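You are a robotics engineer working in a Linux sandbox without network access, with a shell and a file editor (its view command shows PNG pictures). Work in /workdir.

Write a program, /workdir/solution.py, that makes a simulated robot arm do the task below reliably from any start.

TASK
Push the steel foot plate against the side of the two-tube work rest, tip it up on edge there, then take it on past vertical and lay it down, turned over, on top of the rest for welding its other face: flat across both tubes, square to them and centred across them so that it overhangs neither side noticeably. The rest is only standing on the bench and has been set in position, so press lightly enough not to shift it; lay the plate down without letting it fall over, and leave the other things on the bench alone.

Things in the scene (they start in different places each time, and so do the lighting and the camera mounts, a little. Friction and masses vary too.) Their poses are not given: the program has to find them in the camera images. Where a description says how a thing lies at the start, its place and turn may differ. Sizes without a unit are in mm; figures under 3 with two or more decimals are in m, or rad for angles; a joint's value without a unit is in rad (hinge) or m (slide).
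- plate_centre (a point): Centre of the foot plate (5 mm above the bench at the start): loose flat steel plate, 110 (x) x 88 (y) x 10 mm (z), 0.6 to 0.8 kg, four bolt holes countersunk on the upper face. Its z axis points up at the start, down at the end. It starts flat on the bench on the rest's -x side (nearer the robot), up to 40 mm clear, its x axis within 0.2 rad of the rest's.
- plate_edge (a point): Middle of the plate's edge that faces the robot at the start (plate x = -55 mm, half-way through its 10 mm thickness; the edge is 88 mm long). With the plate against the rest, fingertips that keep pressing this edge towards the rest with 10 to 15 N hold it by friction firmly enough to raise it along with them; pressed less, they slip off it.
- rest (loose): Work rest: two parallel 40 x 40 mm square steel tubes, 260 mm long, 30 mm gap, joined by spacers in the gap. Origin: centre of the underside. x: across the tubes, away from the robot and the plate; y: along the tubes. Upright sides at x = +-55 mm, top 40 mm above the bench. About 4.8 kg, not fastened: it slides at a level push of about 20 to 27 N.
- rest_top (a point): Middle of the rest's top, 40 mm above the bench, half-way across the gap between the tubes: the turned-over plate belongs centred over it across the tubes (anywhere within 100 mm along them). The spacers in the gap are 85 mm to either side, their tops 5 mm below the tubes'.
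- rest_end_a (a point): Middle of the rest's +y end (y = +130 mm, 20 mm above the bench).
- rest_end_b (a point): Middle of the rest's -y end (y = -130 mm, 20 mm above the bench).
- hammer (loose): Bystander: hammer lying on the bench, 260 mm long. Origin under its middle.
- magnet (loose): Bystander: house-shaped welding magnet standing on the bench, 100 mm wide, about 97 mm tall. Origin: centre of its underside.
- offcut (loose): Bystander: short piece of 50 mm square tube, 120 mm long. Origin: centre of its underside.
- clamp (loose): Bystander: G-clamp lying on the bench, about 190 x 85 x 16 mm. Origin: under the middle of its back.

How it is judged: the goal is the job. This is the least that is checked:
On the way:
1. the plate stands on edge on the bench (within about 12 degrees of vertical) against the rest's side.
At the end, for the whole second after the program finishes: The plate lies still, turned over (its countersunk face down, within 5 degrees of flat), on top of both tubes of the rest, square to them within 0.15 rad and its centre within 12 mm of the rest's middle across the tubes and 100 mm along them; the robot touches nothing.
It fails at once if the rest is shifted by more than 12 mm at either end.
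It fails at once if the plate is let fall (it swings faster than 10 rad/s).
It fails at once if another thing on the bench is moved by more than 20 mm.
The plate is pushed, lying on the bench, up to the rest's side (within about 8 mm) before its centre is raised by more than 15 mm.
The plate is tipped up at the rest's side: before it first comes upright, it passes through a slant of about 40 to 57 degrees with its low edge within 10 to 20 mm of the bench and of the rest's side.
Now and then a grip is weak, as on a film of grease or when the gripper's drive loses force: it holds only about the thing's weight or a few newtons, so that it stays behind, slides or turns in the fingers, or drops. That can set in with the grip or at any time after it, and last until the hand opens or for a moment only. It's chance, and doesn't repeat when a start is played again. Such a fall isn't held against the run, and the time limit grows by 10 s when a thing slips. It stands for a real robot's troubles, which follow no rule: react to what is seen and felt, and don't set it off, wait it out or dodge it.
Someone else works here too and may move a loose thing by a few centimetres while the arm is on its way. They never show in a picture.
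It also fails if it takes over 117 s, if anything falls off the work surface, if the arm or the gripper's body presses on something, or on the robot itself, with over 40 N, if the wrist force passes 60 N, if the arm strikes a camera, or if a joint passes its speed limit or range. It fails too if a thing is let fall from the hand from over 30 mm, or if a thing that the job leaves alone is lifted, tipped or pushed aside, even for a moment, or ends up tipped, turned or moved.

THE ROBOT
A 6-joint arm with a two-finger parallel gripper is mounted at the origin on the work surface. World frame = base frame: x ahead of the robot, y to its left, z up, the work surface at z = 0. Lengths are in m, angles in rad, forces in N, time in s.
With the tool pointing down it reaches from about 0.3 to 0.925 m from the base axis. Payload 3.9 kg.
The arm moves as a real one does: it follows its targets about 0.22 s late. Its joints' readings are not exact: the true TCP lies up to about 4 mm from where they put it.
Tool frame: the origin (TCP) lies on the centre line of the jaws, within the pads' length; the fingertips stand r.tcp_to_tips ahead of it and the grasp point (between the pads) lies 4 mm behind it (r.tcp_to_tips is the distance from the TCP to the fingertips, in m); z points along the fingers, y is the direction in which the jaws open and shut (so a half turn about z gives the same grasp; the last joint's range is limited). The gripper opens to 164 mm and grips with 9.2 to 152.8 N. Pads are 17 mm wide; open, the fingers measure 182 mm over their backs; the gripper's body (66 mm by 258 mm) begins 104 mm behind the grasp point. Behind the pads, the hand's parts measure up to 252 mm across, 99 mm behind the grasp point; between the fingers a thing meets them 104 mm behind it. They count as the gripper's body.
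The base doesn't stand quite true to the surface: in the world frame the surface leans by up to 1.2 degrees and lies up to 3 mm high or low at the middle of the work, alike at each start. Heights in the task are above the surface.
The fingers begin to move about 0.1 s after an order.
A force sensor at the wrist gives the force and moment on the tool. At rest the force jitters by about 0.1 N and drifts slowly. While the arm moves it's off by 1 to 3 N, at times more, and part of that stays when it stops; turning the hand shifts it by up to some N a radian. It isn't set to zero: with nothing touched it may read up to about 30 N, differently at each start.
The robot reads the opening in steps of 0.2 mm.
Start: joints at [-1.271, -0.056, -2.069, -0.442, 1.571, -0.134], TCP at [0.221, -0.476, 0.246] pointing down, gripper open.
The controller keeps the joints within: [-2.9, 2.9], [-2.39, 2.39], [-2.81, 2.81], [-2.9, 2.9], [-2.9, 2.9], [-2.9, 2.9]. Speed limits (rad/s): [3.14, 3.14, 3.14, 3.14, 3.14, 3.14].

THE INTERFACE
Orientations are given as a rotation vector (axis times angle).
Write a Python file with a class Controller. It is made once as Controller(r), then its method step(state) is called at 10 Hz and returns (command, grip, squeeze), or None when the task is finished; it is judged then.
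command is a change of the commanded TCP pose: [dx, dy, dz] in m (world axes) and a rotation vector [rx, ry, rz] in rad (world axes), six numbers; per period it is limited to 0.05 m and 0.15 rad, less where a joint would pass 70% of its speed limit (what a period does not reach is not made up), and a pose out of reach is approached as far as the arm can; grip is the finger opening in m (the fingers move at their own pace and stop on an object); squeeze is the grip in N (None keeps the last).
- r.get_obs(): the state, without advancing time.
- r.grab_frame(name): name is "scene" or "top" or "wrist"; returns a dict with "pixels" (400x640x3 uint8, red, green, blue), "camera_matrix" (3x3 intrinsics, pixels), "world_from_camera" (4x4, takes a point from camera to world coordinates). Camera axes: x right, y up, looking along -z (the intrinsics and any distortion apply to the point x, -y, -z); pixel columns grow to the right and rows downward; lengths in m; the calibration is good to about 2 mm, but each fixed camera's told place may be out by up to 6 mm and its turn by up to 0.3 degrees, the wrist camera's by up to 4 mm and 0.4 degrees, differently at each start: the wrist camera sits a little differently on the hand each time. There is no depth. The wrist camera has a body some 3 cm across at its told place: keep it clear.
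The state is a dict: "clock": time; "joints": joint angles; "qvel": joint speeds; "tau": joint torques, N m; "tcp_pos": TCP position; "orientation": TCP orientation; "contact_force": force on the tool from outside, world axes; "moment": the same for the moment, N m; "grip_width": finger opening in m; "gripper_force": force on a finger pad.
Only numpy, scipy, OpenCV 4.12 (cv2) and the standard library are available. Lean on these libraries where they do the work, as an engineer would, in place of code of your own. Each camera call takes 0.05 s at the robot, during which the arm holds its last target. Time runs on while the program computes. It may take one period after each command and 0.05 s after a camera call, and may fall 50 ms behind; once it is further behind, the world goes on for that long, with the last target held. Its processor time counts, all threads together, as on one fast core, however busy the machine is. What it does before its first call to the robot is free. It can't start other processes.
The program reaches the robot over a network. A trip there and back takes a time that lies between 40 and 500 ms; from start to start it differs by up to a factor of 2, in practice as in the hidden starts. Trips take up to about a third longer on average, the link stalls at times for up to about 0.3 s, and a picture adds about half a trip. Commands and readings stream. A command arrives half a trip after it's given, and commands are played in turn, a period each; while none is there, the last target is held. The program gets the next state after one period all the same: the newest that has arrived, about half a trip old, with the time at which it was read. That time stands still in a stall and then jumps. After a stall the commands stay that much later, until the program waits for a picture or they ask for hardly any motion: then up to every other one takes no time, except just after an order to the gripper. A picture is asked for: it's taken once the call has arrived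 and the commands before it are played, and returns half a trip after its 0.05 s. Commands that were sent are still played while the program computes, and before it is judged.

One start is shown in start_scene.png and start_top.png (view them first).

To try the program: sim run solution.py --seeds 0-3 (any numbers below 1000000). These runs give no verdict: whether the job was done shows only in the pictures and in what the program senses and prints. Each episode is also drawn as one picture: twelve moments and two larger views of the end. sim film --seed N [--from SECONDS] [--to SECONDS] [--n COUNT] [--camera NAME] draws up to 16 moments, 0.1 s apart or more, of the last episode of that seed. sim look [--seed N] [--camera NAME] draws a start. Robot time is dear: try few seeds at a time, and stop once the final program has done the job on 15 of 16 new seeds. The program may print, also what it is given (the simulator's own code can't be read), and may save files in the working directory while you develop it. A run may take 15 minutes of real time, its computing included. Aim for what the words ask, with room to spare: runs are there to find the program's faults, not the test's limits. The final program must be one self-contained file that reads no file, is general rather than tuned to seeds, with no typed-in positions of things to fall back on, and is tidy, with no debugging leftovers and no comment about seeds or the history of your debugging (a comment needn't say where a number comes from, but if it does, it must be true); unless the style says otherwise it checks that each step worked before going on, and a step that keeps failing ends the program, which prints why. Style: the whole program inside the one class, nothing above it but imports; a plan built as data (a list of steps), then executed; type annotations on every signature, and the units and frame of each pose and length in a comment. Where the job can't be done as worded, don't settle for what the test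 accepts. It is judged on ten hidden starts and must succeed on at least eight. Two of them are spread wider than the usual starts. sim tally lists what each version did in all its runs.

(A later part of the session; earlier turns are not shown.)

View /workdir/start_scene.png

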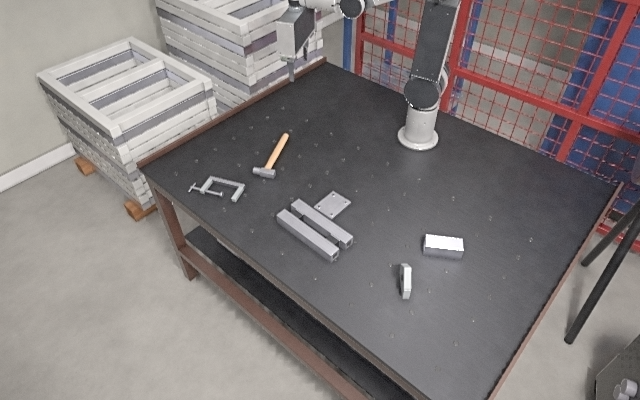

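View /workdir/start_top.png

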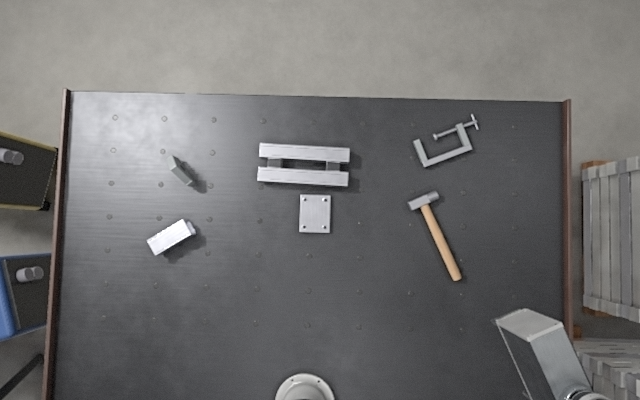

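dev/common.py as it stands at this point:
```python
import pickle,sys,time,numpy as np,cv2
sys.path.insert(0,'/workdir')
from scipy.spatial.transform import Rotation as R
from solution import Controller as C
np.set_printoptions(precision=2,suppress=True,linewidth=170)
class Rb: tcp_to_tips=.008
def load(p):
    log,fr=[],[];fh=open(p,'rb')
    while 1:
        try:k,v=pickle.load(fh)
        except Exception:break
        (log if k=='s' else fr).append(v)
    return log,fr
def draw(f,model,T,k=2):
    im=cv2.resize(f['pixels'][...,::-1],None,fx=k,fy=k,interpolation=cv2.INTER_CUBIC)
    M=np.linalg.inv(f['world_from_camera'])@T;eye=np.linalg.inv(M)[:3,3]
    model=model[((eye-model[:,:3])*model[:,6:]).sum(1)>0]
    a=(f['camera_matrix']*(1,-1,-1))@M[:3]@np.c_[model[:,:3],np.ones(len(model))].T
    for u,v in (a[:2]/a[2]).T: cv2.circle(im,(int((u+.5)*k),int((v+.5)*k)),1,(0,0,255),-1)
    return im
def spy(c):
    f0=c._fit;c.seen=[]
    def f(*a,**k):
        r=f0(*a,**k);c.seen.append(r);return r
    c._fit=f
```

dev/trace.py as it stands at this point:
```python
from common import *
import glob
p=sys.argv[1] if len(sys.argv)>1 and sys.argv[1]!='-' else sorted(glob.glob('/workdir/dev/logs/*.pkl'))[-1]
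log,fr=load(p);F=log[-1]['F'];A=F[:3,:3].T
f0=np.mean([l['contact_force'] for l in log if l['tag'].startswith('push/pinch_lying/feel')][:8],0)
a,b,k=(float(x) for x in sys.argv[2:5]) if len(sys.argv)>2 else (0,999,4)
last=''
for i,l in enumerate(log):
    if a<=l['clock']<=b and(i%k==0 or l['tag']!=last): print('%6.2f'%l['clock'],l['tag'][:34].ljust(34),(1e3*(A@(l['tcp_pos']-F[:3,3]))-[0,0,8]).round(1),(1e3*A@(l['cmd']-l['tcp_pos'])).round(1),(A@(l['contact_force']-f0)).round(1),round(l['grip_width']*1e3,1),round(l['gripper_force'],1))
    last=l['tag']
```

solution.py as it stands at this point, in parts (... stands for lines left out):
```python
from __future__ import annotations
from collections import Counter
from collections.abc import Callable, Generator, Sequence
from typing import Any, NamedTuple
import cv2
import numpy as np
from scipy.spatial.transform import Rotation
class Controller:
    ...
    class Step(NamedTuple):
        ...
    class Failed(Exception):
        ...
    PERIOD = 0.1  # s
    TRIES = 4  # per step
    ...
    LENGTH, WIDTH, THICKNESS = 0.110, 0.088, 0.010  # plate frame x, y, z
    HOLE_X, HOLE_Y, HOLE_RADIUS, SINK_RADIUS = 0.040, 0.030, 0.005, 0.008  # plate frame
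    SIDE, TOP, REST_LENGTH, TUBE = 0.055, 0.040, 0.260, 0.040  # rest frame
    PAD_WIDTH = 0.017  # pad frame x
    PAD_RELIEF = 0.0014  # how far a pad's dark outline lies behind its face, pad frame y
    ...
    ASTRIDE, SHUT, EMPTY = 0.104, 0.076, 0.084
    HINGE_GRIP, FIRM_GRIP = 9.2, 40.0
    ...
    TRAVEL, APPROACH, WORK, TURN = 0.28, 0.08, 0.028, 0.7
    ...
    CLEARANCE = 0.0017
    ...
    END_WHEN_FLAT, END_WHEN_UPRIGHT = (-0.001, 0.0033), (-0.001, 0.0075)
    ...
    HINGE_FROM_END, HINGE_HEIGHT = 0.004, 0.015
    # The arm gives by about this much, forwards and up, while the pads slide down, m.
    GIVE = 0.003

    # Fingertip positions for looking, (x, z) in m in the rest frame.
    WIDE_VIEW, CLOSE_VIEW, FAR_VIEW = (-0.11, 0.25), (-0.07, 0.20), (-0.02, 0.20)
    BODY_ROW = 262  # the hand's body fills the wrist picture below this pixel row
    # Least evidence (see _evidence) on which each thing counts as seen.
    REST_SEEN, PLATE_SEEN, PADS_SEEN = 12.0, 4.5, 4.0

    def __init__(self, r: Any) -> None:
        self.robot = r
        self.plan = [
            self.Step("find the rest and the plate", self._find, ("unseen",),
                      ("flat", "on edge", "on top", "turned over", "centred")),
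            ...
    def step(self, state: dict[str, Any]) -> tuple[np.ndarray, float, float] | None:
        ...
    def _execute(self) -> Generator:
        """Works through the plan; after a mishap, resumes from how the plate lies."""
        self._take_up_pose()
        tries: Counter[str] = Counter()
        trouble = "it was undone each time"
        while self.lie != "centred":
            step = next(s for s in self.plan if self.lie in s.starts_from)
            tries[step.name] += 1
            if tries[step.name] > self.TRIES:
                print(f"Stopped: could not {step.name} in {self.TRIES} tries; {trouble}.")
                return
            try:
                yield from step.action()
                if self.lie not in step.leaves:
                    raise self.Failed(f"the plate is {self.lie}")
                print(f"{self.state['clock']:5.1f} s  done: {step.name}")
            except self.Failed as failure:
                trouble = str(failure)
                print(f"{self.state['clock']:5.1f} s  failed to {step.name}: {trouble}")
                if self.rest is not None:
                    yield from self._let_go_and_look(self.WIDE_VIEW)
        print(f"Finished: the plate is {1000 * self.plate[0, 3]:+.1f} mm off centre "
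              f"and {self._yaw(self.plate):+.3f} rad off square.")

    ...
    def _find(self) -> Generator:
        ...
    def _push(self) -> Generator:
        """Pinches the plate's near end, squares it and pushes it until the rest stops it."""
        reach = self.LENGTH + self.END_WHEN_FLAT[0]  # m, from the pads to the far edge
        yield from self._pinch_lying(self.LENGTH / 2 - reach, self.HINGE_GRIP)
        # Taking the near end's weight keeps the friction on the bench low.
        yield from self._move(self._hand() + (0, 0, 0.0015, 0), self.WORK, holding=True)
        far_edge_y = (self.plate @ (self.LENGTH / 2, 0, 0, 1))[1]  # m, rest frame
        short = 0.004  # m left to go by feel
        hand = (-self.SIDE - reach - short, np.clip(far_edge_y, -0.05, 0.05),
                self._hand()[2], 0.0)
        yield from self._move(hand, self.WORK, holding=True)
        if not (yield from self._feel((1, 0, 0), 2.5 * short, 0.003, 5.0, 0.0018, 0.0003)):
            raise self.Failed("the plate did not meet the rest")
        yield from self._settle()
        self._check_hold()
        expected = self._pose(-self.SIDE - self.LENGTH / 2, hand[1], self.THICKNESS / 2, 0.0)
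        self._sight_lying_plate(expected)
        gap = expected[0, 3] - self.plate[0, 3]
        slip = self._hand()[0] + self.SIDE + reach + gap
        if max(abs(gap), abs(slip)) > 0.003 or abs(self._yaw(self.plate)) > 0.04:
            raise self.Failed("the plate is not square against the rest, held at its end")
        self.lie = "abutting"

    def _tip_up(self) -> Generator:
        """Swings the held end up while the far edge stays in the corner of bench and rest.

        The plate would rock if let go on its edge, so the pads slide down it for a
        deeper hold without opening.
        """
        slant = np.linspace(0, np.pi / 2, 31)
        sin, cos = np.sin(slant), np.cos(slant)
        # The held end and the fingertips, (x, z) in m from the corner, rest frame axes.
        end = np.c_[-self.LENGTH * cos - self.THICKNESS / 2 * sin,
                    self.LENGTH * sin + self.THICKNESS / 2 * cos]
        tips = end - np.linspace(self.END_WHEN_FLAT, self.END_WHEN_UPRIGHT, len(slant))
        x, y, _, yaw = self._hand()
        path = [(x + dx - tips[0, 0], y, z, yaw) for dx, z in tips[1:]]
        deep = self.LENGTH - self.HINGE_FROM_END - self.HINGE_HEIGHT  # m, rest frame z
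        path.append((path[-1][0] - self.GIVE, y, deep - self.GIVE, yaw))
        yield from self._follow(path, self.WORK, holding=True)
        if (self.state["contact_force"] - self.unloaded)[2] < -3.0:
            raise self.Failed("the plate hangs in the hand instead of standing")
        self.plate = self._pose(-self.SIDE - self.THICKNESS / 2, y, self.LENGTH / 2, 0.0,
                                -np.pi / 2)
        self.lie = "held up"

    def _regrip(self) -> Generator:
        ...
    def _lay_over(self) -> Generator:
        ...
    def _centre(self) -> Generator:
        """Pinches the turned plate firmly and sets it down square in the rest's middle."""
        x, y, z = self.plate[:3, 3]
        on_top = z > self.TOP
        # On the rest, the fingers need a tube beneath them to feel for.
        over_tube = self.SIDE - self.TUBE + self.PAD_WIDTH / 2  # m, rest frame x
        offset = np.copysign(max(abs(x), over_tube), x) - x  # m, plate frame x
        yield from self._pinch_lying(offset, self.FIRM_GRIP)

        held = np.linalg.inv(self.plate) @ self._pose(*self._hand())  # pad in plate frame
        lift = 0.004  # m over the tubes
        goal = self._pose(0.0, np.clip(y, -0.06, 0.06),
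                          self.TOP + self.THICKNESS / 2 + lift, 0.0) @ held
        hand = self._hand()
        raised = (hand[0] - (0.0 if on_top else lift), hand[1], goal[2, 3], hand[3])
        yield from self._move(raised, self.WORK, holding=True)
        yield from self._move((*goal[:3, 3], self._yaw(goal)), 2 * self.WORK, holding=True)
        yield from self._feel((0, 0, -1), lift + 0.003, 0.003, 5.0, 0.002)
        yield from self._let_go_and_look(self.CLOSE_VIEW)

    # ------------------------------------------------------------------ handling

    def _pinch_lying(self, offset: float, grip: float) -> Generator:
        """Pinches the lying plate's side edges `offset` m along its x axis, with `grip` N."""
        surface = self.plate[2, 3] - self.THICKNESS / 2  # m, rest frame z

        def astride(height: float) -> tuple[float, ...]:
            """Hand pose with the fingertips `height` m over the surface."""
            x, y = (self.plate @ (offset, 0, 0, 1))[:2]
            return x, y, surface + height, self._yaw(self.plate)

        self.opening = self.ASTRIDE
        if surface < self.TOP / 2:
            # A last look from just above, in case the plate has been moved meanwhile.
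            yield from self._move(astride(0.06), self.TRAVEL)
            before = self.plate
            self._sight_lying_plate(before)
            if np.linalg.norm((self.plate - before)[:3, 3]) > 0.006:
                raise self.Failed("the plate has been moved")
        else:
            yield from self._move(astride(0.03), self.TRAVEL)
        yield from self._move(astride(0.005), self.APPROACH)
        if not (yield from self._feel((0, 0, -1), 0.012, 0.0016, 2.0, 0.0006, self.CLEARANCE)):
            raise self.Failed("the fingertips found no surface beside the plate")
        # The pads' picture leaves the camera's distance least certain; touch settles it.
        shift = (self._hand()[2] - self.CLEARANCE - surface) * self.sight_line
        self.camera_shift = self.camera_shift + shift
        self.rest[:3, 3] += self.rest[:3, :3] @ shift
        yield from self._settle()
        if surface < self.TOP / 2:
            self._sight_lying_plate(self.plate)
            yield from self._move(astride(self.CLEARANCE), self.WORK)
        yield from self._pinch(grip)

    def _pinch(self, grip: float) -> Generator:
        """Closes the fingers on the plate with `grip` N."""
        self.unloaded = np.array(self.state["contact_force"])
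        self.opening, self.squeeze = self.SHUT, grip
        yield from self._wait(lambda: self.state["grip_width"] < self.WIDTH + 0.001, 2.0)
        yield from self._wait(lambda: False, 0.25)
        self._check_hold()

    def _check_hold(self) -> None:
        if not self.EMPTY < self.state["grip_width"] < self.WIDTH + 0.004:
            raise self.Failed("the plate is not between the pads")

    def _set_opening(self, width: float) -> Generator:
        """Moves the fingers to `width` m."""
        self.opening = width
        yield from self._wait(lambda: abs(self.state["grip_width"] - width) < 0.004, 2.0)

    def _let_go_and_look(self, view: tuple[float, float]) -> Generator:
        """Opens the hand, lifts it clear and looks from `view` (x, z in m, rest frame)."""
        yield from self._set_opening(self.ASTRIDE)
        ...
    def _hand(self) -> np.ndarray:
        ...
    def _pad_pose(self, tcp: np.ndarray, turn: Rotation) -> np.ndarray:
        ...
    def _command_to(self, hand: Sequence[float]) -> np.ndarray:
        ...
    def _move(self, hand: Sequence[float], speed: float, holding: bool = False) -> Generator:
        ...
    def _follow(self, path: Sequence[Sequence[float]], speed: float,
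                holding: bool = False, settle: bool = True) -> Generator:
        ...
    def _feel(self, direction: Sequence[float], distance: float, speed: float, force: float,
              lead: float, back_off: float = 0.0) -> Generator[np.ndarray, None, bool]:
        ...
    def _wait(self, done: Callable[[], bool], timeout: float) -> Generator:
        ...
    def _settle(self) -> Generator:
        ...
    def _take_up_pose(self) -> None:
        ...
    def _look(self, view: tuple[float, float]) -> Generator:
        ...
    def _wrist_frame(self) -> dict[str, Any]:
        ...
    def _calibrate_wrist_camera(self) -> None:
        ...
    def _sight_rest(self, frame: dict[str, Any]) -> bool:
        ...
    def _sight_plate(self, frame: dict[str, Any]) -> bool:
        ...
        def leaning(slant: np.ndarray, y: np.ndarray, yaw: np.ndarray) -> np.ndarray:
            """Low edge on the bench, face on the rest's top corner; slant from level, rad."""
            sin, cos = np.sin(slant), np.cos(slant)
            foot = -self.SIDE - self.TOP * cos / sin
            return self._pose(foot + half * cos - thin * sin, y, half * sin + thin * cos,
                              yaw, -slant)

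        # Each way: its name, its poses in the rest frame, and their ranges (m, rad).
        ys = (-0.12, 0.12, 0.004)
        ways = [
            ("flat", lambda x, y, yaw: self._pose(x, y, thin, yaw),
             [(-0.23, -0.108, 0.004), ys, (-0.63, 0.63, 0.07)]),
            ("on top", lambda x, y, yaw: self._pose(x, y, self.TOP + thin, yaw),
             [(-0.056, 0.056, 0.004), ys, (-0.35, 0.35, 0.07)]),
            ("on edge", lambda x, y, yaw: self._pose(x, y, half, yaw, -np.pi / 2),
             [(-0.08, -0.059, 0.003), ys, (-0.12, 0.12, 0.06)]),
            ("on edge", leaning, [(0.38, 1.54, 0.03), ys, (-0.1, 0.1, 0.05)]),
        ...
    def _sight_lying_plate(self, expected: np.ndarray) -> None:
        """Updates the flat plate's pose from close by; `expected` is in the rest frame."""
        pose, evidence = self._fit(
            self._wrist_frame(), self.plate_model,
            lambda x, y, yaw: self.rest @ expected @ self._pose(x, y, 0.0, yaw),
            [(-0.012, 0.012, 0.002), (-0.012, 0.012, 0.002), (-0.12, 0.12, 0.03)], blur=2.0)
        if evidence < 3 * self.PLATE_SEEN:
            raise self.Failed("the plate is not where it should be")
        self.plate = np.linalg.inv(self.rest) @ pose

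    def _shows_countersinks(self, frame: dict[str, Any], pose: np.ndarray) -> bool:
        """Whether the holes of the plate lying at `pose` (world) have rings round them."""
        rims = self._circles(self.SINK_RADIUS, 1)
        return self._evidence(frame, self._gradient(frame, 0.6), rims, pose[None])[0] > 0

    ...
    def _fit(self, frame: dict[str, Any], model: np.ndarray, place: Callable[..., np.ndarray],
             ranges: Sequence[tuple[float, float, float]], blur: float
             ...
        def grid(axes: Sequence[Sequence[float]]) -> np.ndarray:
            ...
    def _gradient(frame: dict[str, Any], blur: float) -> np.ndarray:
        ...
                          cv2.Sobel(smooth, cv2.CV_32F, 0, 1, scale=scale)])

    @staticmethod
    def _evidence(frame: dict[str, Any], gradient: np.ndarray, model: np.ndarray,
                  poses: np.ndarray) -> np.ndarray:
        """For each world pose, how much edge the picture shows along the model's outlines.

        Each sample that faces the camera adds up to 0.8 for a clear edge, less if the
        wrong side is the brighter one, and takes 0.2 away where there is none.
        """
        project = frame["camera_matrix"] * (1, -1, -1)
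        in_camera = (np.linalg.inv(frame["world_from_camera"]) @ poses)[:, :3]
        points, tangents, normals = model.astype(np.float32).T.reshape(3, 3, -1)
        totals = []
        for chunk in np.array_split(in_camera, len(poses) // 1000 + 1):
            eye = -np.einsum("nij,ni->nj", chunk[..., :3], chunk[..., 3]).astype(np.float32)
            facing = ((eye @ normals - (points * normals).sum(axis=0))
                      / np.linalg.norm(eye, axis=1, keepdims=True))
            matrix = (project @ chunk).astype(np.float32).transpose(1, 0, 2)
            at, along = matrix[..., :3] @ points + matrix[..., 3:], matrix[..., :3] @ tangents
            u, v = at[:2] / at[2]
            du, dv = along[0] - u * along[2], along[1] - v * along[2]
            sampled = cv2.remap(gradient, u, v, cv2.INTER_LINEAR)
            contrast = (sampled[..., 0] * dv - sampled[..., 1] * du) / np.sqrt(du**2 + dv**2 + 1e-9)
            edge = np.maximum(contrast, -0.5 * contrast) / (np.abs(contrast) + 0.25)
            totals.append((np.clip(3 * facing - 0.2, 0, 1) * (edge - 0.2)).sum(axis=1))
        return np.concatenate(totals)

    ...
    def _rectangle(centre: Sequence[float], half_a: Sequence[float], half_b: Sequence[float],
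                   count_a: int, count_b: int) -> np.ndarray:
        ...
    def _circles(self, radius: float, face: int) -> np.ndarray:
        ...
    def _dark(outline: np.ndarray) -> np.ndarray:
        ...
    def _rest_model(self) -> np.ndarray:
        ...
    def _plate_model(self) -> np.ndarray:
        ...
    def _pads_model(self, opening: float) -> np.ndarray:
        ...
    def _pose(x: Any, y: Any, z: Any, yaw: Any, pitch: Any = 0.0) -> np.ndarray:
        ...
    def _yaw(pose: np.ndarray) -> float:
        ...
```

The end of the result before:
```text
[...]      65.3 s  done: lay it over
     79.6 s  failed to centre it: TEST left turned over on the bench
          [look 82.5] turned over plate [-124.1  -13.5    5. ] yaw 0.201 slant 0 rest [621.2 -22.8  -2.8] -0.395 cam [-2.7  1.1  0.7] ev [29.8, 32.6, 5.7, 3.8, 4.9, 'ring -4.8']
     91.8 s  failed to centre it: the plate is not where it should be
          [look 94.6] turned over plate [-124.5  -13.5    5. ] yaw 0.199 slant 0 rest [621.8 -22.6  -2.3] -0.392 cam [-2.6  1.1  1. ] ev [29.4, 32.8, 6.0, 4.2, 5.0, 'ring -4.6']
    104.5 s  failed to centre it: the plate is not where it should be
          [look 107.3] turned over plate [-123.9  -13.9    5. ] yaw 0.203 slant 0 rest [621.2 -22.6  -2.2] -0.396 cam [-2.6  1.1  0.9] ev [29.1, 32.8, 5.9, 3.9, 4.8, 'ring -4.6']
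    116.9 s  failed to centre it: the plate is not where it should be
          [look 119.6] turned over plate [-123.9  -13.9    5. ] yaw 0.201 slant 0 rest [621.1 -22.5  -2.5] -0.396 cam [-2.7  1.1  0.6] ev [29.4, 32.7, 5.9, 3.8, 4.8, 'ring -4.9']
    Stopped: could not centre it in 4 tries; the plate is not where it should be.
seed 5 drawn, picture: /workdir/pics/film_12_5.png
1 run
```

```bash
cd /workdir; python3 dev/trace.py dev/logs/1799226619817.pkl 6 61 5 | cut -c1-130;  python3 dev/trace.py dev/logs/1799226755919.pkl 27 45 6 | cut -c1-130; sim tally
```

```text
  6.32 push/pinch_lying/move/follow       [-187.1   -5.7   59.2] [ 0.   0.1 -2.6] [ 0.1 -0.7  0.1] 103.9 0.0
  7.13 push/pinch_lying/move/follow       [-187.    -5.5   54.5] [  0.3   0.6 -34.7] [ 0.5 -0.7  0.6] 103.9 0.0
  7.55 push/pinch_lying/move/follow/settl [-186.6   -4.9   25.6] [  0.2   0.4 -21.6] [ 0.1 -0.4  0.7] 103.9 0.0
  7.65 push/pinch_lying/move/follow/settl [-186.6   -4.8   18.2] [  0.2   0.2 -14.1] [-0.3  0.1 -0. ] 103.9 0.0
  8.15 push/pinch_lying/move/follow/settl [-186.5   -4.5    4.2] [ 0.1 -0.1 -0.2] [-0.1 -0.2  0. ] 103.9 0.0
  8.35 push/pinch_lying/feel              [-186.5   -4.4    4. ] [ 0.   0.  -0.2] [-0.1 -0.  -0.2] 103.9 0.0
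  8.65 push/pinch_lying/feel              [-186.5   -4.5    3.9] [ 0.   0.  -0.5] [ 0.2  0.1 -0. ] 103.9 0.0
  9.12 push/pinch_lying/feel              [-186.6   -4.5    3.3] [ 0.1  0.  -0.7] [ 0.3 -0.4  0.2] 103.9 0.0
  9.63 push/pinch_lying/feel              [-186.6   -4.4    2.5] [ 0.1 -0.  -0.7] [ 0.1 -0.2  0.3] 103.9 0.0
 10.13 push/pinch_lying/feel              [-186.6   -4.4    1.7] [ 0.1 -0.  -0.7] [ 0.1 -0.6  0.2] 103.9 0.0
 10.64 push/pinch_lying/feel              [-186.6   -4.4    0.9] [ 0.1 -0.  -0.7] [ 0.  -0.5  0.3] 103.9 0.0
 11.15 push/pinch_lying/feel              [-186.6   -4.4    0. ] [ 0.1 -0.  -0.7] [-0.3 -0.5  0.3] 103.9 0.0
 11.65 push/pinch_lying/feel              [-186.6   -4.4   -0.8] [ 0.1 -0.  -0.7] [-0.1 -0.5  0.2] 103.9 0.0
 11.95 push/pinch_lying/settle/wait       [-186.5   -4.4   -1. ] [-0.  -0.   1.7] [-6.1 -0.2 12.2] 103.9 5.9
 12.14 push/pinch_lying/settle/wait       [-186.4   -4.4   -1.1] [-0.1 -0.   1.8] [-9.2  0.1 18.8] 103.9 9.3
 12.64 push/pinch_lying/settle/wait       [-186.9   -4.5    0.3] [0.4 0.1 0.4] [-0.2 -0.2  0.2] 103.9 0.0
 12.75 push/pinch_lying/move/follow       [-186.8   -4.5    0.5] [0.2 0.1 0.1] [-0.2 -0.3  0.5] 103.9 0.0
 13.38 push/pinch_lying/move/follow/settl [-186.6   -4.5    0.6] [0.4 0.3 0.1] [-0.5 -0.2  0.3] 103.9 0.0
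 13.47 push/pinch_lying/move/follow/settl [-186.5   -4.4    0.6] [0.4 0.2 0.1] [-0.  -0.1  0.3] 103.9 0.0
 13.98 push/pinch_lying/pinch/wait        [-185.9   -4.2    0.8] [0. 0. 0.] [-0.1 -0.3  0.5] 103.9 0.0
 14.47 push/pinch_lying/pinch/wait        [-186.    -4.3    0.8] [0.  0.1 0. ] [-0.5 -0.4  0.9] 87.8 9.2
 14.78 push/move/follow                   [-186.    -4.3    0.8] [0.  0.1 0.4] [-0.2 -0.5  0.5] 87.8 9.2
 14.98 push/move/follow                   [-186.    -4.3    0.8] [0.  0.1 1.5] [-0.1 -0.3  0.3] 87.8 9.2
 15.07 push/move/follow/settle/wait       [-186.    -4.3    0.8] [0.  0.1 1.5] [-0.  -0.3 -0.4] 87.8 9.2
 15.48 push/move/follow/settle/wait       [-186.    -4.2    2.1] [0.1 0.1 0.2] [-0.6 -1.8 -0.5] 87.7 9.2
 15.68 push/move/follow                   [-186.    -4.2    2.3] [ 0.7 -0.4  0.1] [-0.2 -1.9 -0.5] 87.7 9.2
 15.98 push/move/follow                   [-186.    -4.2    2.3] [ 6.  -4.7  0. ] [-1.  -2.1 -0.1] 87.7 9.2
 16.48 push/move/follow                   [-179.7   -8.3    2.8] [ 9.7 -8.6 -0.5] [-1.3  1.4  1.1] 87.8 9.2
 16.78 push/move/follow/settle/wait       [-174.   -13.3    2.4] [ 6.  -5.2 -0.1] [-0.7  1.8  0.4] 87.8 9.2
 16.98 push/move/follow/settle/wait       [-170.4  -16.5    2.4] [ 2.4 -2.1 -0. ] [-1.1  1.9  0.6] 87.8 9.2
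 17.48 push/feel                          [-168.1  -18.5    2.3] [ 0.4 -0.   0. ] [-0.9  2.3  0.2] 87.8 9.2
 17.98 push/feel                          [-167.6  -18.5    2.3] [ 1.5 -0.  -0. ] [-0.8  2.6  0.1] 87.8 9.2
 18.47 push/feel                          [-166.2  -18.5    2.3] [ 1.5  0.  -0. ] [-0.7  2.6  0.1] 87.8 9.2
 18.98 push/feel                          [-164.7  -18.5    2.3] [ 1.5  0.  -0. ] [-1.1  2.3  0.1] 87.8 9.2
 19.48 push/feel                          [-163.2  -18.5    2.3] [ 1.5  0.  -0. ] [-0.8  2.7  0.1] 87.8 9.2
 19.98 push/feel                          [-161.7  -18.5    2.3] [ 1.5  0.  -0. ] [-1.1  3.2  0.1] 87.8 9.2
 20.48 push/feel                          [-160.2  -18.5    2.3] [ 1.5  0.  -0. ] [-0.8  2.9  0.3] 87.8 9.2
 20.97 push/feel                          [-158.7  -18.5    2.3] [ 1.5  0.  -0. ] [-1.   2.6  0.3] 87.8 9.2
 21.28 let_go_and_look/set_opening/wait   [-157.8  -18.5    2.3] [ 1.2  0.  -0. ] [-1.6  3.   0.2] 87.8 9.2
 21.48 let_go_and_look/set_opening/wait   [-157.2  -18.5    2.4] [ 0.6  0.  -0. ] [-1.   3.   0.4] 87.8 9.2
 21.77 let_go_and_look/follow             [-156.4  -19.4    2.4] [-0.2  0.9  9.1] [-0.5 -0.1  0.6] 103.0 0.0
 21.97 let_go_and_look/follow             [-156.5  -19.1    2.4] [-0.1  0.5 54.6] [-0.2 -0.5  0.9] 103.9 0.0
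 22.48 let_go_and_look/look/move/follow   [-155.3  -18.7   57.1] [ 1.8  0.6 89.3] [-0.3  0.5 -0.4] 103.9 0.0
 22.98 let_go_and_look/look/move/follow   [-151.7  -18.2  145.9] [38.5  6.5 95.8] [-0.5 -1.  -0.9] 103.9 0.0
 23.18 let_go_and_look/look/move/follow/s [-136.7  -16.2  182.2] [26.7  5.  66.8] [-0.5  0.3 -0.8] 103.9 0.0
 23.48 let_go_and_look/look/move/follow/s [-114.9  -12.9  234.7] [ 4.9  1.7 14.3] [ 0.7 -0.9  1.6] 103.9 0.0
 23.97 let_go_and_look/look/move/follow/s [-110.2  -11.3  248.6] [0.2 0.1 0.4] [-0.3 -0.5  0.1] 103.9 0.0
 24.08 push/pinch_lying/move/follow       [-110.1  -11.3  248.8] [-3.1 -0.4 -7.9] [-0.4 -0.8  0.2] 103.9 0.0
 25.07 push/pinch_lying/move/follow       [-111.1  -11.3  245.5] [-36.6  -4.2 -91.7] [ 1.3 -0.7  0.9] 103.9 0.0
 25.57 push/pinch_lying/move/follow       [-145.9  -15.3  152.7] [-39.3  -4.5 -93.8] [ 1.2 -1.4 -0. ] 103.9 0.0
 25.67 push/pinch_lying/move/follow/settl [-155.   -16.3  128.9] [-30.3  -3.5 -70. ] [ 0.5 -0.9 -0.4] 103.9 0.0
 26.07 push/pinch_lying/move/follow/settl [-182.5  -19.5   64.1] [-2.8 -0.3 -5.3] [-0.6 -0.4 -0.9] 103.9 0.0
 26.55 push/pinch_lying/move/follow       [-185.   -19.7   59.3] [ 0.   0.1 -2.6] [-0.2 -0.6 -0.1] 103.9 0.0
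 27.39 push/pinch_lying/move/follow       [-184.9  -19.6   54.1] [  0.3   0.7 -34.4] [-0.  -0.4  1. ] 103.9 0.0
 27.80 push/pinch_lying/move/follow/settl [-184.7  -19.    26.1] [  0.2   0.5 -22.2] [-0.5 -0.3  0.5] 103.9 0.0
 27.90 push/pinch_lying/move/follow/settl [-184.7  -18.8   18.4] [  0.2   0.3 -14.6] [-0.5 -0.5  0.5] 103.9 0.0
 28.40 push/pinch_lying/move/follow/settl [-184.6  -18.5    3.9] [ 0.1 -0.  -0.1] [ 0.4 -1.   0.1] 103.9 0.0
 28.60 push/pinch_lying/feel              [-184.6  -18.5    3.7] [ 0.   0.  -0.2] [ 0.3 -0.9  0.4] 103.9 0.0
 28.90 push/pinch_lying/feel              [-184.7  -18.5    3.6] [ 0.   0.  -0.5] [ 0.2 -0.9  0.1] 103.9 0.0
 29.40 push/pinch_lying/feel              [-184.7  -18.5    2.9] [ 0.1  0.  -0.7] [ 0.1 -0.8 -0.1] 103.9 0.0
 29.89 push/pinch_lying/feel              [-184.7  -18.5    2.2] [ 0.1  0.  -0.7] [ 0.  -1.2 -0.1] 103.9 0.0
 30.39 push/pinch_lying/feel              [-184.7  -18.5    1.4] [ 0.1  0.  -0.7] [-0.  -0.6 -0.5] 103.9 0.0
 30.89 push/pinch_lying/feel              [-184.7  -18.5    0.6] [ 0.1  0.  -0.7] [-0.2 -0.3 -0.5] 103.9 0.0
 31.39 push/pinch_lying/feel              [-184.7  -18.5   -0.2] [ 0.1  0.  -0.7] [-0.2 -0.5 -0.3] 103.9 0.0
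 31.89 push/pinch_lying/feel              [-184.7  -18.5   -1. ] [ 0.1  0.  -0.7] [-0.2 -0.9 -0.4] 103.9 0.0
 32.09 push/pinch_lying/settle/wait       [-184.6  -18.5   -1.1] [-0.   0.   1.7] [-6.3  0.6 11.4] 103.9 5.7
 32.40 push/pinch_lying/settle/wait       [-185.   -18.6   -1.1] [0.4 0.1 1.7] [ 0.5 -0.9 -0.3] 103.9 0.0
 32.90 push/pinch_lying/move/follow       [-184.9  -18.5    0.3] [0.2 0.1 0.1] [-0.5 -1.  -0.2] 103.9 0.0
 33.53 push/pinch_lying/move/follow/settl [-184.7  -18.5    0.5] [0.5 0.3 0.1] [-0.4 -0.7  0. ] 103.9 0.0
 33.73 push/pinch_lying/move/follow/settl [-184.5  -18.4    0.6] [0.2 0.1 0. ] [-0.1 -1.3 -0.1] 103.9 0.0
 34.12 push/pinch_lying/pinch/wait        [-184.   -18.3    0.7] [0. 0. 0.] [-0.1 -0.7  0.1] 103.9 0.0
 34.23 push/pinch_lying/pinch/wait        [-184.   -18.3    0.7] [-0. -0. -0.] [-0.1 -0.8  0.1] 103.9 0.0
 34.72 push/pinch_lying/pinch/wait        [-184.   -18.4    0.7] [0.  0.1 0. ] [-0.9 -1.7  0.8] 87.8 9.2
 34.92 push/move/follow                   [-184.   -18.4    0.7] [0.  0.1 0.4] [-0.7 -1.3  0.6] 87.8 9.2
 35.23 push/move/follow/settle/wait       [-184.   -18.4    0.7] [0.  0.1 1.5] [-0.7 -1.8  0.4] 87.8 9.2
 35.73 push/move/follow/settle/wait       [-184.   -18.3    2.1] [ 0.1 -0.   0.1] [-0.3 -2.5 -1.2] 87.7 9.2
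 35.83 push/move/follow                   [-184.   -18.2    2.2] [0.9 0.  0.1] [-0.5 -2.1 -1. ] 87.7 9.2
 36.23 push/move/follow                   [-183.8  -18.2    2.2] [10.3  0.9  0. ] [-1.6 -2.1 -0.5] 87.7 9.2
 36.63 push/move/follow/settle/wait       [-176.6  -17.3    2.6] [ 8.4  0.4 -0.3] [-1.2 -3.6  0.4] 87.8 9.2
 36.73 push/move/follow/settle/wait       [-174.4  -17.     2.4] [ 6.1  0.1 -0.2] [-1.1 -3.3 -0.2] 87.8 9.2
 37.23 push/move/follow/settle/wait       [-168.4  -16.8    2.2] [ 0.2 -0.1 -0. ] [-0.9 -3.  -0.5] 87.8 9.2
 37.27 push/feel                          [-168.4  -16.8    2.2] [ 0.4 -0.1  0. ] [-1.2 -3.  -0.3] 87.8 9.2
 37.71 push/feel                          [-168.3  -16.8    2.2] [ 1.5 -0.1 -0. ] [-1.1 -2.6 -0.8] 87.8 9.2
 38.22 push/feel                          [-166.9  -16.8    2.2] [ 1.7 -0.1 -0. ] [-0.9 -2.7 -0.3] 87.8 9.2
 38.73 push/feel                          [-165.4  -16.8    2.2] [ 1.6 -0.1  0. ] [-0.9 -2.5 -0.3] 87.8 9.2
 39.22 push/feel                          [-164.   -16.8    2.2] [ 1.7 -0.1  0. ] [-1.3 -3.  -0.2] 87.8 9.2
 39.73 push/feel                          [-162.4  -16.8    2.2] [ 1.6 -0.   0. ] [-1.1 -3.1 -0.1] 87.8 9.2
 40.19 push/feel                          [-161.   -16.8    2.2] [ 1.8 -0.   0. ] [-1.5 -3.8 -0.3] 87.8 9.2
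 40.73 push/feel                          [-159.5  -16.8    2.2] [ 1.8 -0.  -0. ] [-1.2 -4.   0. ] 87.8 9.2
 41.23 let_go_and_look/set_opening/wait   [-158.1  -16.8    2.2] [ 1.5 -0.   0. ] [-1.  -4.4  0.2] 87.8 9.2
 41.73 let_go_and_look/set_opening/wait   [-156.4  -16.1    2.4] [-0.1 -0.7 -0.2] [ 0.3 -0.9  0.1] 99.9 0.0
 41.83 let_go_and_look/follow             [-156.5  -16.1    2.4] [-0.1 -0.7  9. ] [ 0.2 -0.7  0. ] 103.6 0.0
 42.22 let_go_and_look/follow             [-156.9  -16.6    2.3] [  0.3  -0.2 109.2] [-0.  -0.6 -0.9] 103.9 0.0
 42.53 let_go_and_look/look/move/follow   [-156.1  -16.6   39.3] [  2.6  -0.3 107. ] [-0.3  0.5 -1.6] 103.9 0.0
 42.73 let_go_and_look/look/move/follow   [-154.7  -16.4   88.5] [16.6 -0.7 94.4] [ 0.9 -0.5  0.4] 103.9 0.0
 43.23 let_go_and_look/look/move/follow/s [-144.   -16.7  165.8] [33.7 -0.7 83. ] [-1.3 -1.6 -1.5] 103.9 0.0
 43.73 let_go_and_look/look/move/follow/s [-112.1  -17.1  243.7] [ 1.8 -0.3  5.2] [ 0.5 -0.2  0.4] 103.9 0.0
 44.22 push/pinch_lying/move/follow       [-110.4  -17.3  248.7] [-3.1 -0.  -7.9] [ 0.2 -0.4 -0.5] 103.9 0.0
 45.27 push/pinch_lying/move/follow       [-114.6  -17.7  236.6] [ -42.4    0.2 -106.7] [ 0.7 -0.7  1.9] 103.9 0.0
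 45.79 push/pinch_lying/move/follow/settl [-155.4  -17.8  126.7] [-29.5   0.2 -68.1] [ 0.4 -1.5  0.1] 103.9 0.0
 46.29 push/pinch_lying/move/follow/settl [-183.3  -18.1   61.2] [-1.6  0.4 -2.6] [ 0.  -0.8 -0.3] 103.9 0.0
 46.69 push/pinch_lying/move/follow       [-184.6  -17.7   59. ] [ 0.   0.1 -2.6] [ 0.  -0.6  0.1] 103.9 0.0
 47.11 push/pinch_lying/move/follow       [-184.8  -17.6   58.8] [ 0.3  0.2 -7.7] [ 0.1 -0.6  0.4] 103.9 0.0
 47.62 push/pinch_lying/move/follow       [-184.4  -17.4   48.7] [  0.4   0.8 -37.2] [ 0.1 -0.3  0.5] 103.9 0.0
 47.91 push/pinch_lying/move/follow/settl [-184.2  -16.9   27.2] [  0.3   0.5 -23.6] [-0.4 -0.   0.5] 103.9 0.0
 48.12 push/pinch_lying/move/follow/settl [-184.2  -16.6   12.1] [ 0.3  0.2 -8.6] [-0.2 -0.6 -0. ] 103.9 0.0
 48.61 push/pinch_lying/move/follow/settl [-184.1  -16.3    3.6] [ 0.1 -0.  -0. ] [ 0.6 -0.3  0.1] 103.9 0.0
 48.72 push/pinch_lying/feel              [-184.1  -16.3    3.5] [ 0.   0.  -0.2] [ 0.3 -0.3  0.1] 103.9 0.0
 49.12 push/pinch_lying/feel              [-184.1  -16.3    3.3] [ 0.   0.  -0.6] [ 0.3 -0.2  0.1] 103.9 0.0
 49.62 push/pinch_lying/feel              [-184.1  -16.4    2.6] [ 0.1  0.  -0.7] [ 0.7 -0.2  0.2] 103.9 0.0
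 50.12 push/pinch_lying/feel              [-184.1  -16.3    1.8] [ 0.1  0.  -0.7] [ 0.3 -0.5  0.2] 103.9 0.0
 50.62 push/pinch_lying/feel              [-184.1  -16.3    1. ] [ 0.1  0.  -0.7] [ 0.4  0.1 -0. ] 103.9 0.0
 51.12 push/pinch_lying/feel              [-184.2  -16.3    0.2] [ 0.1 -0.  -0.7] [ 0.8 -0.1 -0.2] 103.9 0.0
 51.62 push/pinch_lying/feel              [-184.1  -16.3   -0.6] [ 0.1 -0.  -0.7] [ 0.4 -0.5 -0.1] 103.9 0.0
 52.02 push/pinch_lying/settle/wait       [-184.1  -16.3   -1.1] [ 0.  -0.   1.7] [-4.2 -0.   9.8] 103.9 4.9
 52.12 push/pinch_lying/settle/wait       [-184.1  -16.3   -1.1] [-0.  -0.   1.8] [-7.1 -0.1 14.7] 103.9 7.6
 52.62 push/pinch_lying/settle/wait       [-184.8  -16.4    0. ] [0.7 0.1 0.6] [ 0.3 -0.9  0. ] 103.9 0.0
 52.72 push/pinch_lying/move/follow       [-184.5  -16.4    0.2] [0.2 0.1 0.1] [ 0.6 -0.9 -0.1] 103.9 0.0
 53.36 push/pinch_lying/move/follow/settl [-184.2  -16.3    0.5] [0.5 0.4 0.1] [ 0.3 -1.   0.3] 103.9 0.0
 53.43 push/pinch_lying/move/follow/settl [-184.2  -16.3    0.5] [0.5 0.4 0.1] [ 0.5 -0.7 -0. ] 103.9 0.0
 53.96 push/pinch_lying/pinch/wait        [-183.3  -15.9    0.9] [0. 0. 0.] [-0.  -0.5 -0. ] 103.9 0.0
 54.45 push/pinch_lying/pinch/wait        [-183.3  -16.     0.9] [0.  0.1 0. ] [-0.4 -1.5  0.7] 87.8 9.2
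 54.75 push/move/follow                   [-183.3  -16.     0.9] [0.  0.1 0.4] [-0.2 -0.9  0.6] 87.8 9.2
 54.94 push/move/follow                   [-183.3  -16.     0.9] [0.  0.1 1.5] [-0.4 -1.4  0.5] 87.8 9.2
 55.06 push/move/follow/settle/wait       [-183.3  -16.     0.9] [0.  0.1 1.5] [ 1.3 -1.  -2. ] 87.8 9.2
 55.46 push/move/follow/settle/wait       [-183.3  -16.     2.2] [0.  0.1 0.2] [ 1.5 -1.3 -3.9] 87.8 9.2
 55.65 push/move/follow                   [-183.3  -16.     2.3] [0.9 0.1 0.1] [ 1.4 -0.9 -3.8] 87.8 9.2
 55.95 push/move/follow                   [-183.3  -16.     2.3] [ 7.7 -0.2  0. ] [ 0.5 -1.5 -3.8] 87.8 9.2
 56.30 push/move/follow/settle/wait       [-179.2  -15.4    2.7] [11.2 -1.  -0.3] [-1.7 -0.4 -4. ] 87.8 9.2
 56.95 push/move/follow/settle/wait       [-168.7  -16.2    2.4] [ 0.7 -0.1 -0. ] [-1.2 -0.6 -4. ] 87.8 9.2
 57.16 push/feel                          [-168.2  -16.3    2.4] [ 0.4 -0.1  0. ] [-1.4 -0.6 -3.6] 87.8 9.2
 57.46 push/feel                          [-168.1  -16.3    2.4] [ 1.2 -0.1  0. ] [-1.6 -0.4 -3.9] 87.8 9.2
 57.94 push/feel                          [-167.   -16.4    2.4] [1.6 0.  0. ] [-1.  -0.7 -3.6] 87.8 9.2
 58.45 push/feel                          [-165.5  -16.4    2.4] [1.6 0.  0. ] [-1.6 -1.1 -3.5] 87.8 9.2
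 58.95 push/feel                          [-163.9  -16.4    2.4] [ 1.6  0.  -0. ] [-1.8 -0.6 -3.3] 87.8 9.2
 59.45 push/feel                          [-163.2  -16.5    1.9] [-0.3  0.1  0.4] [-6.4 -0.8 -3.1] 87.8 9.2
 59.55 push/settle/wait                   [-163.2  -16.5    1.8] [-0.3  0.1  0.6] [-7.1 -1.2 -3.1] 87.8 9.2
 59.94 push/settle/wait                   [-163.2  -16.5    1.6] [-0.3  0.1  0.8] [-6.2 -0.7 -3.2] 87.8 9.2
 60.46 tip_up/follow                      [-163.2  -16.5    2.3] [-0.3  0.1  1. ] [-2.8  0.1 -3.5] 87.8 9.2
 27.28 push/pinch_lying/move/follow       [-110.   -20.9  249.6] [-2.3 -0.1 -7.9] [-0.3 -0.2 -0.5] 103.9 0.0
 28.23 push/pinch_lying/move/follow       [-109.8  -21.   249.9] [-13.7  -0.2 -47.7] [-0.1 -0.6 -0.6] 103.9 0.0
 28.83 push/pinch_lying/move/follow       [-123.8  -21.6  194.9] [ -38.    -0.6 -127.2] [-0.4 -0.7 -0.3] 103.9 0.0
 29.04 push/pinch_lying/move/follow/settl [-136.6  -21.7  147.7] [-27.5  -0.5 -87.9] [-0.4 -0.4 -1.1] 103.9 0.0
 29.43 push/pinch_lying/move/follow/settl [-159.5  -22.6   71.1] [ -4.6   0.4 -11.3] [-1.3 -0.4 -2.2] 103.9 0.0
 30.04 push/pinch_lying/move/follow       [-163.7  -22.3   60.2] [ 0.   0.1 -2.6] [-0.3 -0.7  0. ] 103.9 0.0
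 31.08 push/pinch_lying/move/follow       [-163.6  -22.2   53.4] [ -0.    1.  -40.6] [-0.3 -0.1  0.2] 103.9 0.0
 31.36 push/pinch_lying/move/follow/settl [-163.7  -21.8   34.2] [  0.    0.8 -29.4] [ 0.4 -0.1 -0.7] 103.9 0.0
 31.68 push/pinch_lying/move/follow/settl [-163.8  -21.4   11.1] [ 0.2  0.3 -6.3] [-0.  -0.4 -1.3] 103.9 0.0
 32.18 push/pinch_lying/feel              [-163.7  -21.1    4.8] [ 0.   0.  -0.2] [-0.5 -0.5 -0.2] 103.9 0.0
 32.28 push/pinch_lying/feel              [-163.7  -21.1    4.7] [ 0.  -0.  -0.2] [ 0.2 -0.5 -0.1] 103.9 0.0
 32.88 push/pinch_lying/feel              [-163.8  -21.1    4.2] [ 0.1 -0.  -0.7] [-0.2 -0.5 -0.2] 103.9 0.0
 33.48 push/pinch_lying/feel              [-163.8  -21.1    3.3] [ 0.1 -0.  -0.6] [ 0.2 -0.4 -0.2] 103.9 0.0
 34.08 push/pinch_lying/feel              [-163.8  -21.1    2.4] [ 0.1 -0.  -0.6] [ 0.  -0.4 -0. ] 103.9 0.0
 34.68 push/pinch_lying/feel              [-163.8  -21.1    1.6] [ 0.1 -0.  -0.7] [-0.2 -0.4 -0. ] 103.9 0.0
 35.28 push/pinch_lying/feel              [-163.8  -21.1    0.8] [ 0.1 -0.  -0.7] [ 0.1 -0.3 -0.2] 103.9 0.0
 35.87 push/pinch_lying/feel              [-163.8  -21.    -0. ] [ 0.1 -0.  -0.7] [-0.2 -0.3 -0.1] 103.9 0.0
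 36.08 push/pinch_lying/settle/wait       [-163.7  -21.    -0.1] [ 0.  -0.1  1.7] [-5.7 -0.8 10. ] 103.9 5.3
 36.48 push/pinch_lying/settle/wait       [-163.9  -21.1   -0.1] [ 0.2 -0.   1.7] [0.5 0.  0.7] 103.9 0.5
 36.98 push/pinch_lying/move/follow       [-164.1  -21.1    1.2] [0.2 0.1 0.1] [-0.1 -0.3 -0.4] 103.9 0.0
 37.61 push/pinch_lying/move/follow       [-163.8  -21.1    1.4] [0.2 0.2 0.1] [-0.3 -0.6 -0.5] 103.9 0.0
 37.84 push/pinch_lying/move/follow/settl [-163.8  -21.1    1.4] [0.4 0.3 0.2] [-0.1 -0.7 -0.5] 103.9 0.0
 38.24 push/pinch_lying/move/follow/settl [-163.3  -20.8    1.7] [-0.2  0.  -0.1] [-0.6 -0.8 -0.2] 103.9 0.0
 38.42 push/pinch_lying/pinch/wait        [-163.2  -20.7    1.8] [0. 0. 0.] [-0.4 -0.7 -0.4] 103.9 0.0
 38.84 push/pinch_lying/pinch/wait        [-163.2  -20.7    1.8] [ 0. -0. -0.] [-0.3 -0.8 -0.6] 102.3 0.0
 39.33 push/move/follow                   [-163.2  -20.8    1.7] [0.1 0.2 0.4] [-3.7 -2.1  2.3] 87.8 9.2
 39.42 push/move/follow                   [-163.2  -20.8    1.7] [0.1 0.2 1.2] [-3.8 -2.   2.5] 87.8 9.2
 39.64 push/move/follow/settle/wait       [-163.2  -20.8    1.7] [0.1 0.2 1.5] [-3.8 -2.2  2.5] 87.8 9.2
 40.03 push/move/follow/settle/wait       [-163.3  -20.8    2.7] [0.1 0.2 0.5] [ 0.1 -1.5 -4.4] 87.8 9.2
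 40.34 push/move/follow                   [-163.3  -20.8    3.2] [-0.7  0.1  0.1] [-0.2 -2.4 -4.6] 87.8 9.2
 40.63 push/move/follow                   [-163.3  -20.8    3.2] [-4.6 -0.2  0.1] [-0.7 -2.6 -4.4] 87.8 9.2
 40.74 push/move/follow/settle/wait       [-163.3  -20.8    3.2] [-4.6 -0.2  0.1] [-1.3 -2.8 -4.4] 87.8 9.2
 41.24 push/move/follow/settle/wait       [-167.3  -20.7    3.4] [-0.6 -0.3 -0.1] [ 1.5 -0.2 -4. ] 87.8 9.2
 41.44 push/feel                          [-167.8  -20.7    3.3] [ 0.2 -0.2 -0.1] [ 1.6  0.1 -3.7] 87.8 9.2
 41.84 push/feel                          [-167.9  -20.8    3.3] [ 1.5 -0.2 -0. ] [ 1.4  0.5 -3.9] 87.8 9.2
 42.43 push/feel                          [-166.7  -20.8    3.4] [ 1.5 -0.2 -0.1] [-1.9 -0.6 -4.4] 87.8 9.2
 43.03 push/feel                          [-165.2  -21.     3.3] [1.7 0.  0. ] [-2.  -0.2 -4. ] 87.8 9.2
 43.61 push/feel                          [-163.5  -21.     3.3] [1.8 0.  0. ] [-2.4 -0.5 -4.4] 87.8 9.2
 43.92 push/settle/wait                   [-163.1  -21.1    2.9] [-0.3  0.1  0.3] [-6.3 -0.9 -4. ] 87.8 9.2
 44.23 push/settle/wait                   [-163.   -21.2    2.5] [-0.4  0.2  0.7] [-8.3 -1.2 -4. ] 87.8 9.2
 44.84 push/settle/wait                   [-163.1  -21.2    3. ] [-0.4  0.2  0.2] [-3.5  0.5 -4.4] 87.8 9.2
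 44.93 tip_up/tip_up/follow               [-163.1  -21.2    3.2] [-0.4  0.2  1. ] [-3.3  0.5 -4.8] 87.8 9.2
version 1, dev/probe0.py: 1 runs, on seeds 1; peak wrist force 3 N, highest fall 0 mm, largest shift of a thing to be left alone 0 mm
version 2, dev/exp1.py: 1 runs, on seeds 1; peak wrist force 60 N, highest fall 0 mm, largest shift of a thing to be left alone 0 mm
version 3, dev/exp1.py: 1 runs, on seeds 1; peak wrist force 18 N, highest fall 0 mm, largest shift of a thing to be left alone 0 mm
version 4, dev/logged.py: 1 runs, on seeds 7; peak wrist force 28 N, highest fall 0 mm, largest shift of a thing to be left alone 0 mm
version 5, dev/logged.py: 2 runs, on seeds 2-3; peak wrist force 18 N, highest fall 0 mm, largest shift of a thing to be left alone 0 mm
version 6, dev/logged.py: 4 runs, on seeds 9-10,13,15; peak wrist force 25 N, highest fall 0 mm, largest shift of a thing to be left alone 0 mm
version 7, dev/logged.py: 1 runs, on seeds 4; peak wrist force 21 N, highest fall 0 mm, largest shift of a thing to be left alone 0 mm
version 8, dev/logged.py: 1 runs, on seeds 5; peak wrist force 30 N, highest fall 0 mm, largest shift of a thing to be left alone 0 mm
The program as it stands hasn't run.
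```

```bash
cd /workdir && python3 - <<'E'
s=open('solution.py').read()
def rep(a,b):
    global s
    assert s.count(a)==1,(s.count(a),a)
    s=s.replace(a,b)
rep('''        tries: Counter[str] = Counter()
        trouble = "it was undone each time"
''','''        failures: Counter[str] = Counter()
''')
rep('''            tries[step.name] += 1
            if tries[step.name] > self.TRIES:
                print(f"Stopped: could not {step.name} in {self.TRIES} tries; {trouble}.")
                return
''','')
rep('''                print(f"{self.state['clock']:5.1f} s  done: {step.name}")
            except self.Failed as failure:
                trouble = str(failure)
                print(f"{self.state['clock']:5.1f} s  failed to {step.name}: {trouble}")
                if self.rest is not None:
                    yield from self._let_go_and_look(self.WIDE_VIEW)
        print(f"Finished: the plate is {1000 * self.plate[0, 3]:+.1f} mm off centre "
              f"and {self._yaw(self.plate):+.3f} rad off square.")
''','''                self._say(f"done: {step.name}")
            except self.Failed as failure:
                self._say(f"failed to {step.name}: {failure}")
                failures[step.name] += 1
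                if self.rest is not None:
                    yield from self._let_go_and_look(self.WIDE_VIEW)
                if failures[step.name] == self.TRIES:
                    self._say(f"giving up after {self.TRIES} tries to {step.name}: {failure}")
                    return
        self._say(f"finished: the plate is {1000 * self.plate[0, 3]:+.1f} mm off centre "
                  f"and {self._yaw(self.plate):+.3f} rad off square")

    def _say(self, text: str) -> None:
        print(f"{self.state['clock']:5.1f} s  {text}")
''')
rep('''        # Taking the near end's weight keeps the friction on the bench low.
        yield from self._move(self._hand() + (0, 0, 0.0015, 0), self.WORK, holding=True)
''','')
rep('''        """Pinches the lying plate's side edges `offset` m along its x axis, with `grip` N."""
''','''        """Pinches the lying plate's side edges `offset` m along its x axis, with `grip` N."""
        on_bench = self.plate[2, 3] < self.TOP
''')
s=s.replace("if surface < self.TOP / 2:","if on_bench:")
rep('''            yield from self._move(astride(self.CLEARANCE), self.WORK)
        yield from self._pinch(grip)
''','''            yield from self._move(astride(self.CLEARANCE), self.WORK)
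        yield from self._take_weight(grip)

    def _take_weight(self, grip: float) -> Generator:
        """Pinches with `grip` N and rises just enough to feel that the pads hold.

        Bearing part of the weight also keeps the friction under the plate low.
        """
        low, rise = self._hand(), 0.0015  # hand pose; m
        for _ in range(self.TRIES):
            yield from self._pinch(grip)
            yield from self._move(low + (0, 0, rise, 0), self.WORK, holding=True)
            if self._load() > 1.8:
                return
            self._say("the pads slipped and the plate stayed behind; gripping again")
            yield from self._set_opening(self.ASTRIDE)
            yield from self._move(low, self.WORK)
        raise self.Failed("the pads keep slipping")

    def _load(self) -> float:
        """The weight that the hand has taken on since it last pinched, N."""
        return float(self.unloaded[2] - self.state["contact_force"][2])
''')
rep('''        if (self.state["contact_force"] - self.unloaded)[2] < -3.0:''','''        if self._load() > 4.0:''')
rep('''        held = np.linalg.inv(self.plate) @ self._pose(*self._hand())  # pad in plate frame
        lift = 0.004  # m over the tubes
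        goal = self._pose(0.0, np.clip(y, -0.06, 0.06),
                          self.TOP + self.THICKNESS / 2 + lift, 0.0) @ held
        hand = self._hand()
        raised = (hand[0] - (0.0 if on_top else lift), hand[1], goal[2, 3], hand[3])
        yield from self._move(raised, self.WORK, holding=True)
        yield from self._move((*goal[:3, 3], self._yaw(goal)), 2 * self.WORK, holding=True)
        yield from self._feel((0, 0, -1), lift + 0.003, 0.003, 5.0, 0.002)
''','''        hand = self._hand()
        held = np.linalg.inv(self.plate) @ self._pose(*hand)  # pad's pose, plate frame
        lift = 0.003  # m further up than that over the tubes, and back from the rest's side
        goal = self._pose(0.0, np.clip(y, -0.06, 0.06),
                          self.TOP + self.THICKNESS / 2 + lift, 0.0) @ held  # rest frame
        raised = (hand[0] - (0.0 if on_top else lift), hand[1], goal[2, 3], hand[3])
        yield from self._move(raised, self.WORK, holding=True)
        yield from self._move((*goal[:3, 3], self._yaw(goal)), 2 * self.WORK, holding=True)
        yield from self._feel((0, 0, -1), lift + 0.003, 0.003, 5.0, 0.002)
''')
rep("REST_SEEN, PLATE_SEEN, PADS_SEEN = 12.0, 4.5, 4.0","REST_SEEN, PLATE_SEEN, PLATE_SEEN_CLOSE, PADS_SEEN = 12.0, 6.5, 12.0, 4.0\n    SINKS_SEEN = -2.5")
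rep("3 * self.PLATE_SEEN:","self.PLATE_SEEN_CLOSE:")
rep('''        return self._evidence(frame, self._gradient(frame, 0.6), rims, pose[None])[0] > 0''','''        evidence = self._evidence(frame, self._gradient(frame, 0.6), rims, pose[None])
        return bool(evidence[0] > self.SINKS_SEEN)''')
rep('''            totals.append((np.clip(3 * facing - 0.2, 0, 1) * (edge - 0.2)).sum(axis=1))''','''            weight = np.clip(3 * facing - 0.2, 0, 1) * (v < len(gradient))
            totals.append((weight * (edge - 0.2)).sum(axis=1))''')
rep("Each sample that faces the camera adds","Each sample in view adds")
rep("ys, (-0.1, 0.1, 0.05)]","ys, (-0.2, 0.2, 0.05)]")
open('solution.py','w').write(s)
E
cat > dev/t3.py <<'E'
from common import *
import glob
for p in sorted(glob.glob('/workdir/dev/logs/*.pkl')):
    log,fr=load(p);c=C(Rb());spy(c);c.been_over=True
    for n,f,s,t in fr:
        if n=='fit':
            c.rest=s['rest'];c.seen=[];c._sight_plate(f)
            if c.lie!=s['lie'] or c.lie in('on edge','turned over'): print(p[-10:],round(s['clock']),s['lie'],'->',c.lie,[round(e,1) for q,e in c.seen])
            last=s
        elif n=='wrist' and 'sight_lying' in t and (t.startswith('centre') or s['clock']<7):
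            c.rest=last['rest'];c._wrist_frame=lambda:dict(f,rows=262);o=[]
            for d in((0,0),(.02,0),(-.02,0),(0,.025),(.03,.01)):
                try:c._sight_lying_plate(last['plate']@c._pose(*d,0,0))
                except c.Failed:pass
                o.append(round(c.seen[-1][1],1))
            print('   near',t[:8],round(s['clock']),o)
E
python3 dev/t3.py
```

```text
   near push/pin 7 [32.6, 4.9, 4.2, 2.3, 4.9]
196936.pkl 30 on edge -> on edge [3.1, 1.1, 9.0, 9.5]
   near push/pin 6 [32.2, 5.2, 4.1, 2.4, 5.2]
   near push/pin 6 [33.4, 6.2, 10.5, 3.6, 5.5]
   near push/pin 7 [30.6, 4.5, 7.4, 0.5, 3.8]
   near push/pin 6 [30.7, 4.7, 3.0, 0.5, 4.7]
619817.pkl 72 on edge -> on edge [0.9, 1.2, 8.5, 8.5]
619817.pkl 82 on edge -> on edge [1.1, 1.6, 0.1, 17.1]
   near push/pin 7 [32.5, 8.9, 4.9, 1.5, 4.1]
755919.pkl 83 turned over -> turned over [32.6, 5.7, 3.8, 4.9]
   near centre/c 85 [19.0, 7.3, 2.8, 0.5, 7.3]
   near centre/c 92 [16.6, 7.6, 2.0, 1.3, 7.6]
755919.pkl 95 turned over -> turned over [32.8, 6.0, 4.2, 5.0]
   near centre/c 97 [18.9, 7.3, 2.7, 0.3, 7.3]
   near centre/c 105 [16.7, 7.8, 2.0, 1.1, 7.8]
755919.pkl 107 turned over -> turned over [32.8, 5.9, 3.9, 4.8]
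   near centre/c 110 [18.7, 7.4, 2.8, 0.5, 7.4]
   near centre/c 117 [16.6, 7.4, 2.1, 1.0, 7.4]
755919.pkl 120 turned over -> turned over [32.7, 5.9, 3.8, 4.8]
```

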